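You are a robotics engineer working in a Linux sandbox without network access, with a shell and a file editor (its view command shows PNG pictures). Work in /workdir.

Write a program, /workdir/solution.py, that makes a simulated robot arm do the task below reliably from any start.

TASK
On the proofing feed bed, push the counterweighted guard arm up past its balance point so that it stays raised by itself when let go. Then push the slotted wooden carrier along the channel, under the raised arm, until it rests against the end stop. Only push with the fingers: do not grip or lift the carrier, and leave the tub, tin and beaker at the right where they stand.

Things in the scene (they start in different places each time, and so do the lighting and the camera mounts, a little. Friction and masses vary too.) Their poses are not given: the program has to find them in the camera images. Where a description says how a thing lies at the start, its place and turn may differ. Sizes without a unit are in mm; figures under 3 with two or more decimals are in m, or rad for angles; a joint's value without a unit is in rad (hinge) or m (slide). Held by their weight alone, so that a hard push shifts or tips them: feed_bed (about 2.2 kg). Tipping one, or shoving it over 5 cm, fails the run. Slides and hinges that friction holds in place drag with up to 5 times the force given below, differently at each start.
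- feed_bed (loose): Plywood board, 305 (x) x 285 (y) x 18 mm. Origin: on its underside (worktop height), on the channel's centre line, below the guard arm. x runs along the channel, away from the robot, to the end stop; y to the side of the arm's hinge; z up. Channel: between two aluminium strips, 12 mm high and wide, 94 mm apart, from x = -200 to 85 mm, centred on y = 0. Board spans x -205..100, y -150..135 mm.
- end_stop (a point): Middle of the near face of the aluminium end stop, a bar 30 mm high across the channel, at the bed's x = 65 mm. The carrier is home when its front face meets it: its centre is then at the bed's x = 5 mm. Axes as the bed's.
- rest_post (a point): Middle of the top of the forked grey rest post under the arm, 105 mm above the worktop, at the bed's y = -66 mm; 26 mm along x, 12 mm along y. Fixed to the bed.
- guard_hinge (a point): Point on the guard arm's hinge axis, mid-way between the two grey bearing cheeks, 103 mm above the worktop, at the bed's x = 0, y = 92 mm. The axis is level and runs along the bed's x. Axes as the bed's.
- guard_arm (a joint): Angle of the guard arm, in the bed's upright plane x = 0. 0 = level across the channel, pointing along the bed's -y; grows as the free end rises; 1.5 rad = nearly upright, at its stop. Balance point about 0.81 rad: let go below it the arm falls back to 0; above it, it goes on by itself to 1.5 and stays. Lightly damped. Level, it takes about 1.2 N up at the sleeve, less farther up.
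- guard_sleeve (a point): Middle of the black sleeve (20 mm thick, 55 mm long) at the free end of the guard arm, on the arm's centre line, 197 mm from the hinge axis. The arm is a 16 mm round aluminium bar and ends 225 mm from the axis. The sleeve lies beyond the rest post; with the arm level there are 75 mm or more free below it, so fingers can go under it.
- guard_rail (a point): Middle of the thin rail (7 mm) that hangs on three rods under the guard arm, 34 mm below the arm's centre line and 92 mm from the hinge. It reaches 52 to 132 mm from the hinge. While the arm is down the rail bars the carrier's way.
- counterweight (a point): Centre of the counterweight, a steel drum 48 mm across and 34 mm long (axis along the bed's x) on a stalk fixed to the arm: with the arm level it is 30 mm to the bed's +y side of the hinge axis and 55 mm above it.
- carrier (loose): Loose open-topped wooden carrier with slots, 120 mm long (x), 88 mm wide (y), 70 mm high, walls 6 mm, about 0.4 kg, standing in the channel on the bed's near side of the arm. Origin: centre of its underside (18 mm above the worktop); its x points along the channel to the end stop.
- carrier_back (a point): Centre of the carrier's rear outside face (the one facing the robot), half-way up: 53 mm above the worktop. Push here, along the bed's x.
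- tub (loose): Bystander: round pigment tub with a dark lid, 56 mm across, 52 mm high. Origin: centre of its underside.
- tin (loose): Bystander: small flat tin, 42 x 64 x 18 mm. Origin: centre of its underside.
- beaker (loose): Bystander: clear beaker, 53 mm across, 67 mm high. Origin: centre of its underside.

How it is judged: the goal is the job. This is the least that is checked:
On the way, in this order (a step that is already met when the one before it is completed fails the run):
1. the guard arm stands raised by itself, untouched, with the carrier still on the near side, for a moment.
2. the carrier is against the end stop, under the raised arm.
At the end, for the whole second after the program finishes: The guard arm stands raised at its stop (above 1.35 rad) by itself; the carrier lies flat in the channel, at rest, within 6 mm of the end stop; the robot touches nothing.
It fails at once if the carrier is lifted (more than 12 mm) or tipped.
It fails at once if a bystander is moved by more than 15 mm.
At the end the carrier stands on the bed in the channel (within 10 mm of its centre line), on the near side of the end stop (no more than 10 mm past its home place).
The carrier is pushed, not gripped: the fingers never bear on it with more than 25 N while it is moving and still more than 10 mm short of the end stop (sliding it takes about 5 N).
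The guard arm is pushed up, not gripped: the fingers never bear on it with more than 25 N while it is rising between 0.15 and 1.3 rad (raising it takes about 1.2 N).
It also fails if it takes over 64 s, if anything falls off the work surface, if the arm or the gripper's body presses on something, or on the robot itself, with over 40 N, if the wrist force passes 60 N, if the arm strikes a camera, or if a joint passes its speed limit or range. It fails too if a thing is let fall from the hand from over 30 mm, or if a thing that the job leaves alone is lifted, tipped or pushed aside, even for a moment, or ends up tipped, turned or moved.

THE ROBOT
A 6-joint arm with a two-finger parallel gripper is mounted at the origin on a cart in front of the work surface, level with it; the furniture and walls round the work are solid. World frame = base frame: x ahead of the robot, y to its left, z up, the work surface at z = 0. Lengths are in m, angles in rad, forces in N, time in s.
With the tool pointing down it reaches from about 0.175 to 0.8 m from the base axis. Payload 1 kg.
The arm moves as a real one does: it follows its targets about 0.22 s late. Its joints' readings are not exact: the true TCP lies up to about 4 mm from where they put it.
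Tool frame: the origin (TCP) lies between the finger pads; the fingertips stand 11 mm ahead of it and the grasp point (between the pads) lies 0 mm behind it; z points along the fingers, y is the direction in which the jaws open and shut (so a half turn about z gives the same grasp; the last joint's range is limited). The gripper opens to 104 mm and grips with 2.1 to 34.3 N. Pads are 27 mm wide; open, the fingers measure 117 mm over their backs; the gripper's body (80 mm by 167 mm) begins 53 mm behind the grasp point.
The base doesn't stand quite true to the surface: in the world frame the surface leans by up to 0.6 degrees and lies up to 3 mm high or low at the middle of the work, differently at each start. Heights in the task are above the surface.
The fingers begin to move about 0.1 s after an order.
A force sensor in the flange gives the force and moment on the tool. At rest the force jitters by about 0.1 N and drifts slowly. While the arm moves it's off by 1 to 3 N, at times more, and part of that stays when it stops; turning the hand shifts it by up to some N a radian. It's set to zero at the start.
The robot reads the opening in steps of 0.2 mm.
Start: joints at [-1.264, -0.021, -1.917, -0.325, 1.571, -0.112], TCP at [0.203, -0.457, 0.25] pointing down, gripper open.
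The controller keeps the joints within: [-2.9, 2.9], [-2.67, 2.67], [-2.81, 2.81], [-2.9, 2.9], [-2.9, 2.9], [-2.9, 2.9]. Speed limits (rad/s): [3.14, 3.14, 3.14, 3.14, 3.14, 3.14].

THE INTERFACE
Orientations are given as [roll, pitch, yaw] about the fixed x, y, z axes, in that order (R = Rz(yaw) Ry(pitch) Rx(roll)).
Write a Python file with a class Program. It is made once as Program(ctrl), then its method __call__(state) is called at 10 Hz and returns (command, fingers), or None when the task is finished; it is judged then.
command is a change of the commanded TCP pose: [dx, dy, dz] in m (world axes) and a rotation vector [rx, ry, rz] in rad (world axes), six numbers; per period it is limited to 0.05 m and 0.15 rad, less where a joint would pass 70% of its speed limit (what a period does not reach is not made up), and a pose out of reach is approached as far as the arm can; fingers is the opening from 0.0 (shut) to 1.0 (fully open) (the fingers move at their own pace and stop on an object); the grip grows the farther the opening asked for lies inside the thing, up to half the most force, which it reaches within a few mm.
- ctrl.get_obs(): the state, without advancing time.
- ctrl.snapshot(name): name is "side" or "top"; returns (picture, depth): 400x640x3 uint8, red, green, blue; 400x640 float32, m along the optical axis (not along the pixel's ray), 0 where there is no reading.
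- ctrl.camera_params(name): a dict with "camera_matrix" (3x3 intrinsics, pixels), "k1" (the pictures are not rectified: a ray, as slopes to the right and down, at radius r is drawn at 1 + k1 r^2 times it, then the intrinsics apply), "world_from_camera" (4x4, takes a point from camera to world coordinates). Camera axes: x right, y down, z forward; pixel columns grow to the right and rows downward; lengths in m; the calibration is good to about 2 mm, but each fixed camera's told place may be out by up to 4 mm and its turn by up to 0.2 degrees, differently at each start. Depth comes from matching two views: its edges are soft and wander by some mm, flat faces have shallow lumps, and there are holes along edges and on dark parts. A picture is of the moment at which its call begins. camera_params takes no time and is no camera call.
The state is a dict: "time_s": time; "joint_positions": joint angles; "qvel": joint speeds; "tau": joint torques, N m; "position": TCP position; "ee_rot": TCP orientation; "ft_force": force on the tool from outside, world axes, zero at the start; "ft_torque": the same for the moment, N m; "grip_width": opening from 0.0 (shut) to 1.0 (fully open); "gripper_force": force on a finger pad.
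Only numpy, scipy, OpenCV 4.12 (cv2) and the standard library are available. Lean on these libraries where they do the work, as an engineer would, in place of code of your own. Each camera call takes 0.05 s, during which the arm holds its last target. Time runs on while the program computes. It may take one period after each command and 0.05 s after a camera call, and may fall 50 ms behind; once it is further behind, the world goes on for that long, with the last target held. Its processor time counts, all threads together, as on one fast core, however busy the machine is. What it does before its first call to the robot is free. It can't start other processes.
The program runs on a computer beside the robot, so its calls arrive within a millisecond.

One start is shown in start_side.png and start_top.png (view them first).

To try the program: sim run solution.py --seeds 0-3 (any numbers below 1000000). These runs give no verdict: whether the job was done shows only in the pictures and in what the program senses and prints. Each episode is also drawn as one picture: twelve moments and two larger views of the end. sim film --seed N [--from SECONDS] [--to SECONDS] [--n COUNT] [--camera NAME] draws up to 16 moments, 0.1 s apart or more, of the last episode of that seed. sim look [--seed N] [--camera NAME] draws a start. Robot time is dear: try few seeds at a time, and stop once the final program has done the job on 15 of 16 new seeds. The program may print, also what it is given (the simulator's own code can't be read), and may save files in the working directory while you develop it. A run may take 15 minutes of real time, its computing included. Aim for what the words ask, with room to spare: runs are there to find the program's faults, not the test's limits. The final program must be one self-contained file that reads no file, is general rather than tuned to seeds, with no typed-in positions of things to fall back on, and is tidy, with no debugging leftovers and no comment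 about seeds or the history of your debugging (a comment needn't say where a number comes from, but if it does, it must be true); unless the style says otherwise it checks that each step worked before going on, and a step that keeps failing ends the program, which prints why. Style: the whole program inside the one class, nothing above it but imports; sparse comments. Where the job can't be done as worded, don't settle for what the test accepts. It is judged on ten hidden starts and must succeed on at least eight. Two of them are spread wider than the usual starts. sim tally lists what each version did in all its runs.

View /workdir/start_side.png

View /workdir/start_top.png

```bash
cd /workdir; ls -la; sim --help; sim run --help; sim look --help; sim film --help; nproc; python3 -c "import numpy,scipy,cv2;print(numpy.__version__,scipy.__version__,cv2.__version__)"
```

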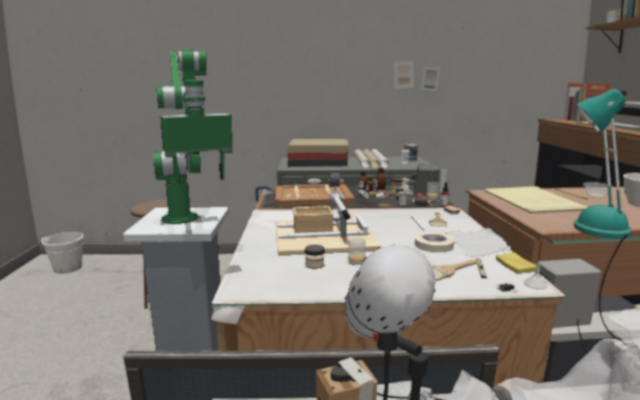

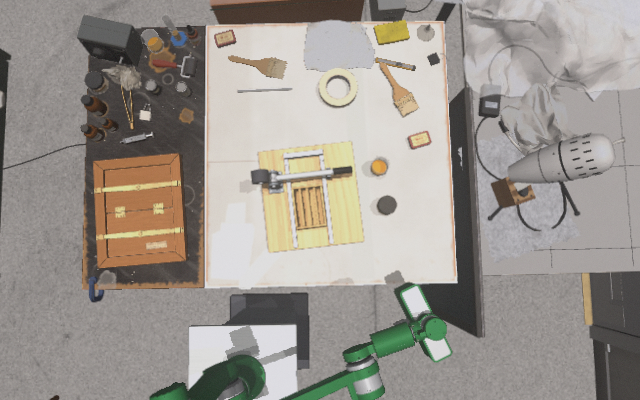

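```text
total 640
drwxr-xr-x  3 agent agent   4096 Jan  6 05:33 .
drwxr-xr-x 23 root  root    4096 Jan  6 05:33 ..
drwxr-xr-x  2 agent agent   4096 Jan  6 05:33 pics
-rw-r--r--  1 agent agent 244645 Jan  1  1970 start_side.png
-rw-r--r--  1 agent agent 396659 Jan  1  1970 start_top.png
usage: sim [-h] {run,look,film,tally} ...

positional arguments:
  {run,look,film,tally}

options:
  -h, --help            show this help message and exit
usage: sim run [-h] [--seeds SEEDS] [--film] program

positional arguments:
  program

options:
  -h, --help     show this help message and exit
  --seeds SEEDS
  --film
usage: sim look [-h] [--seed SEED] [--camera CAMERA]

options:
  -h, --help       show this help message and exit
  --seed SEED
  --camera CAMERA
usage: sim film [-h] [--seed SEED] [--from START] [--to STOP] [--n N]
                [--camera CAMERA]

options:
  -h, --help       show this help message and exit
  --seed SEED
  --from START
  --to STOP
  --n N
  --camera CAMERA
4
2.3.5 1.16.1 4.12.0
```

```bash
cd /workdir; mkdir -p data; cat > cap.py <<'E'
import numpy as np, pickle, time, os
class Program:
    def __init__(s, ctrl):
        d={'obs':ctrl.get_obs()}
        for n in ('top','side'):
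            d[n]=[ctrl.snapshot(n) for _ in range(4)]
            d[n+'_p']=ctrl.camera_params(n)
        f='/workdir/data/c%d.pkl'%len(os.listdir('/workdir/data'))
        pickle.dump(d,open(f,'wb')); print(f,d['obs'],d['top_p'],d['side_p'])
    def __call__(s,st): return None
E
sim run cap.py --seeds 0-5; ls data pics
```

```text
seed 0: ran (1.7 s)
  peaks (forces smoothed over 0.04 s; joint_speed as a share of its limit): {'wrist_N': 0.26, 'joint_speed': 0.0}
  printed:
    /workdir/data/c2.pkl {'time_s': 0.0, 'joint_positions': array([-1.26172343, -0.01918221, -1.92028944, -0.32013009,  1.57239082,
           -0.11186915]), 'qvel': array([ 3.12097146e-04, -1.85576273e-03,  1.69569293e-03, -1.06697787e-02,
           -1.97908265e-03, -3.12690975e-05]), 'tau': array([-1.87595001e-02, -8.34892103e+00,  9.12053232e+00, -1.81592869e+00,
           -3.11448913e-03,  1.84506203e-03]), 'position': array([ 0.20392274, -0.45427529,  0.24612403]), 'ee_rot': array([-3.13887155,  0.00993916, -1.14984887]), 'ft_force': array([0., 0., 0.]), 'ft_torque': array([-5.76904774e-05, -8.11723448e-04,  4.91019955e-04]), 'gripper_force': 0.0, 'grip_width': 0.9994216310005785} {'camera_matrix': array([[482.74298537,   0.        , 317.00083399],
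           [  0.        , 482.74298537, 200.04964553],
           [  0.        ,   0.        ,   1.        ]]), 'k1': -0.03742422520563529, 'world_from_camera': array([[ 0.00407069, -0.99238169,  0.1231341 ,  0.36361758],
           [-0.99998578, -0.00361537,  0.00392099, -0.20729543],
           [-0.00344594, -0.12314831, -0.99238229,  1.42231108],
           [ 0.        ,  0.        ,  0.        ,  1.        ]])} {'camera_matrix': array([[427.08366784,   0.        , 319.71723205],
           [  0.        , 427.08366784, 197.68535703],
           [  0.        ,   0.        ,   1.        ]]), 'k1': -0.08046514629381277, 'world_from_camera': array([[ 0.99914079, -0.02951763,  0.02909266,  0.47078921],
           [-0.03567926, -0.25545288,  0.96616293, -1.49113424],
           [-0.02108703, -0.96637081, -0.25628656,  0.45743908],
           [ 0.        ,  0.        ,  0.        ,  1.        ]])}
seed 1: ran (1.7 s)
  peaks (forces smoothed over 0.04 s; joint_speed as a share of its limit): {'wrist_N': 0.26, 'joint_speed': 0.0}
  printed:
    /workdir/data/c0.pkl {'time_s': 0.0, 'joint_positions': array([-1.26590899, -0.01917134, -1.92030994, -0.32014758,  1.56909649,
           -0.11196407]), 'qvel': array([-0.0002151 , -0.00122803,  0.00247694, -0.01065342,  0.00110961,
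            0.00056862]), 'tau': array([ 8.43242783e-02, -8.38034100e+00,  9.11353201e+00, -1.81416696e+00,
            2.47810274e-02,  4.34360493e-03]), 'position': array([ 0.20140665, -0.45531501,  0.24611117]), 'ee_rot': array([ 3.14104256,  0.01032078, -1.15393909]), 'ft_force': array([0., 0., 0.]), 'ft_torque': array([0.00940834, 0.00627186, 0.00354516]), 'gripper_force': 0.0, 'grip_width': 0.9994216310005785} {'camera_matrix': array([[482.74298537,   0.        , 317.00083399],
           [  0.        , 482.74298537, 200.04964553],
           [  0.        ,   0.        ,   1.        ]]), 'k1': -0.03742422520563529, 'world_from_camera': array([[-0.01924828, -0.99571802,  0.09041641,  0.37735572],
           [-0.9997919 ,  0.01855779, -0.0084714 , -0.21004856],
           [ 0.00675719, -0.09056066, -0.99586802,  1.417697  ],
           [ 0.        ,  0.        ,  0.        ,  1.        ]])} {'camera_matrix': array([[427.08366784,   0.        , 319.71723205],
           [  0.        , 427.08366784, 197.68535703],
           [  0.        ,   0.        ,   1.        ]]), 'k1': -0.08046514629381277, 'world_from_camera': array([[ 0.99963446, -0.02353642,  0.01330354,  0.49225825],
           [-0.019631  , -0.29354766,  0.95574285, -1.48310257],
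           [-0.01858954, -0.95565465, -0.2939024 ,  0.48557243],
           [ 0.        ,  0.        ,  0.        ,  1.        ]])}
seed 2: ran (1.7 s)
  peaks (forces smoothed over 0.04 s; joint_speed as a share of its limit): {'wrist_N': 0.26, 'joint_speed': 0.0}
  printed:
    /workdir/data/c1.pkl {'time_s': 0.0, 'joint_positions': array([-1.26168752, -0.01916749, -1.92030041, -0.32012886,  1.57243677,
           -0.11182327]), 'qvel': array([-0.00037999, -0.00203048,  0.00426048, -0.00921865,  0.00183187,
           -0.00130991]), 'tau': array([-4.00525802e-02, -8.35359716e+00,  9.12202507e+00, -1.81674238e+00,
           -1.27862071e-02, -3.29701224e-03]), 'position': array([ 0.20394663, -0.45426227,  0.24611106]), 'ee_rot': array([-3.13882333,  0.00996092, -1.14985882]), 'ft_force': array([0., 0., 0.]), 'ft_torque': array([-0.00014443,  0.00136683,  0.00103071]), 'gripper_force': 0.0, 'grip_width': 0.9994216310005785} {'camera_matrix': array([[482.74298537,   0.        , 317.00083399],
           [  0.        , 482.74298537, 200.04964553],
           [  0.        ,   0.        ,   1.        ]]), 'k1': -0.03742422520563529, 'world_from_camera': array([[-0.02893921, -0.99229047,  0.12050784,  0.34760083],
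           [-0.99949957,  0.0302662 ,  0.00919551, -0.22740347],
           [-0.01277193, -0.12018142, -0.99266979,  1.44234599],
           [ 0.        ,  0.        ,  0.        ,  1.        ]])} {'camera_matrix': array([[427.08366784,   0.        , 319.71723205],
           [  0.        , 427.08366784, 197.68535703],
           [  0.        ,   0.        ,   1.        ]]), 'k1': -0.08046514629381277, 'world_from_camera': array([[ 0.99948101, -0.02231645,  0.0232311 ,  0.49192799],
           [-0.02815606, -0.25482555,  0.96657704, -1.49294631],
           [-0.01565069, -0.96672949, -0.25532164,  0.47004882],
           [ 0.        ,  0.        ,  0.        ,  1.        ]])}
seed 3: ran (1.7 s)
  peaks (forces smoothed over 0.04 s; joint_speed as a share of its limit): {'wrist_N': 0.27, 'joint_speed': 0.0}
  printed:
    /workdir/data/c3.pkl {'time_s': 0.0, 'joint_positions': array([-1.261658  , -0.01916652, -1.92031061, -0.32011796,  1.57249371,
           -0.11188107]), 'qvel': array([-0.00085276, -0.00077684,  0.00333758, -0.00980867, -0.00058114,
           -0.00096903]), 'tau': array([-1.13101563e-01, -8.41879744e+00,  9.10007613e+00, -1.81513007e+00,
           -1.45663559e-02, -7.35023124e-04]), 'position': array([ 0.20396899, -0.45424782,  0.24610376]), 'ee_rot': array([-3.13876371,  0.00997633, -1.14977151]), 'ft_force': array([0., 0., 0.]), 'ft_torque': array([-0.00740666,  0.00116009,  0.00564628]), 'gripper_force': 0.0, 'grip_width': 0.9994216310005785} {'camera_matrix': array([[482.74298537,   0.        , 317.00083399],
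           [  0.        , 482.74298537, 200.04964553],
           [  0.        ,   0.        ,   1.        ]]), 'k1': -0.03742422520563529, 'world_from_camera': array([[-0.01246631, -0.99316279,  0.11607007,  0.35136055],
           [-0.99988984,  0.01331686,  0.0065553 , -0.22207972],
           [-0.00805617, -0.11597556, -0.9932194 ,  1.43467843],
           [ 0.        ,  0.        ,  0.        ,  1.        ]])} {'camera_matrix': array([[427.08366784,   0.        , 319.71723205],
           [  0.        , 427.08366784, 197.68535703],
           [  0.        ,   0.        ,   1.        ]]), 'k1': -0.08046514629381277, 'world_from_camera': array([[ 0.99880989,  0.02628699,  0.04108284,  0.46568539],
           [-0.03217585, -0.27789291,  0.96007304, -1.49436181],
           [ 0.03665406, -0.96025232, -0.27671638,  0.4693692 ],
           [ 0.        ,  0.        ,  0.        ,  1.        ]])}
seed 4: ran (1.7 s)
  peaks (forces smoothed over 0.04 s; joint_speed as a share of its limit): {'wrist_N': 0.01, 'joint_speed': 0.0}
  printed:
    /workdir/data/c5.pkl {'time_s': 0.0, 'joint_positions': array([-1.26589331, -0.0205538 , -1.92027273, -0.32020743,  1.56948111,
           -0.11185862]), 'qvel': array([ 1.89952980e-05,  7.30917329e-05, -7.81272500e-04, -5.63319425e-04,
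           -5.12890312e-04,  1.16164352e-04]), 'tau': array([ 6.30177166e-02, -1.04697955e+01,  9.10565526e+00, -1.81073704e+00,
            7.12605626e-03, -2.41680425e-03]), 'position': array([ 0.20147632, -0.45526095,  0.24682321]), 'ee_rot': array([ 3.14125852,  0.00880752, -1.15403042]), 'ft_force': array([0., 0., 0.]), 'ft_torque': array([ 0.00131388, -0.0024574 ,  0.01149943]), 'gripper_force': 0.0, 'grip_width': 0.9994216310005785} {'camera_matrix': array([[482.74298537,   0.        , 317.00083399],
           [  0.        , 482.74298537, 200.04964553],
           [  0.        ,   0.        ,   1.        ]]), 'k1': -0.03742422520563529, 'world_from_camera': array([[-0.03142079, -0.99235341,  0.11936262,  0.37571709],
           [-0.99948145,  0.030354  , -0.01074547, -0.20983005],
           [ 0.00704017, -0.11963835, -0.99279258,  1.41792959],
           [ 0.        ,  0.        ,  0.        ,  1.        ]])} {'camera_matrix': array([[427.08366784,   0.        , 319.71723205],
           [  0.        , 427.08366784, 197.68535703],
           [  0.        ,   0.        ,   1.        ]]), 'k1': -0.08046514629381277, 'world_from_camera': array([[ 0.99939804,  0.00766111,  0.03383588,  0.48022339],
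           [-0.03040927, -0.27599421,  0.96067813, -1.48054667],
           [ 0.01669837, -0.96112877, -0.2755951 ,  0.49073667],
           [ 0.        ,  0.        ,  0.        ,  1.        ]])}
seed 5: ran (1.7 s)
  peaks (forces smoothed over 0.04 s; joint_speed as a share of its limit): {'wrist_N': 0.26, 'joint_speed': 0.0}
  printed:
    /workdir/data/c4.pkl {'time_s': 0.0, 'joint_positions': array([-1.26169995, -0.01918381, -1.92030952, -0.32015161,  1.57242936,
           -0.11185795]), 'qvel': array([ 7.21938819e-05, -1.46706845e-04,  3.01185156e-03, -1.11219748e-02,
            5.23854756e-04, -7.08802990e-04]), 'tau': array([-3.32457470e-02, -8.34578669e+00,  9.12316876e+00, -1.81419750e+00,
           -1.23902540e-02,  2.11336553e-03]), 'position': array([ 0.20393991, -0.45426618,  0.24611817]), 'ee_rot': array([-3.1388337 ,  0.00993188, -1.14983661]), 'ft_force': array([0., 0., 0.]), 'ft_torque': array([-0.01106694, -0.00389237, -0.00094416]), 'gripper_force': 0.0, 'grip_width': 0.9994216310005785} {'camera_matrix': array([[482.74298537,   0.        , 317.00083399],
           [  0.        , 482.74298537, 200.04964553],
           [  0.        ,   0.        ,   1.        ]]), 'k1': -0.03742422520563529, 'world_from_camera': array([[-0.01842646, -0.99129818,  0.13033951,  0.34146144],
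           [-0.99980526,  0.01918979,  0.00460286, -0.22418121],
           [-0.00706399, -0.13022931, -0.99145874,  1.44268882],
           [ 0.        ,  0.        ,  0.        ,  1.        ]])} {'camera_matrix': array([[427.08366784,   0.        , 319.71723205],
           [  0.        , 427.08366784, 197.68535703],
           [  0.        ,   0.        ,   1.        ]]), 'k1': -0.08046514629381277, 'world_from_camera': array([[ 0.99974786, -0.02198075,  0.00459007,  0.50037772],
           [-0.01008695, -0.25698544,  0.96636263, -1.49734844],
           [-0.0200618 , -0.96616527, -0.25714236,  0.45771162],
           [ 0.        ,  0.        ,  0.        ,  1.        ]])}
6 run
data:
c0.pkl
c1.pkl
c2.pkl
c3.pkl
c4.pkl
c5.pkl

pics:
```

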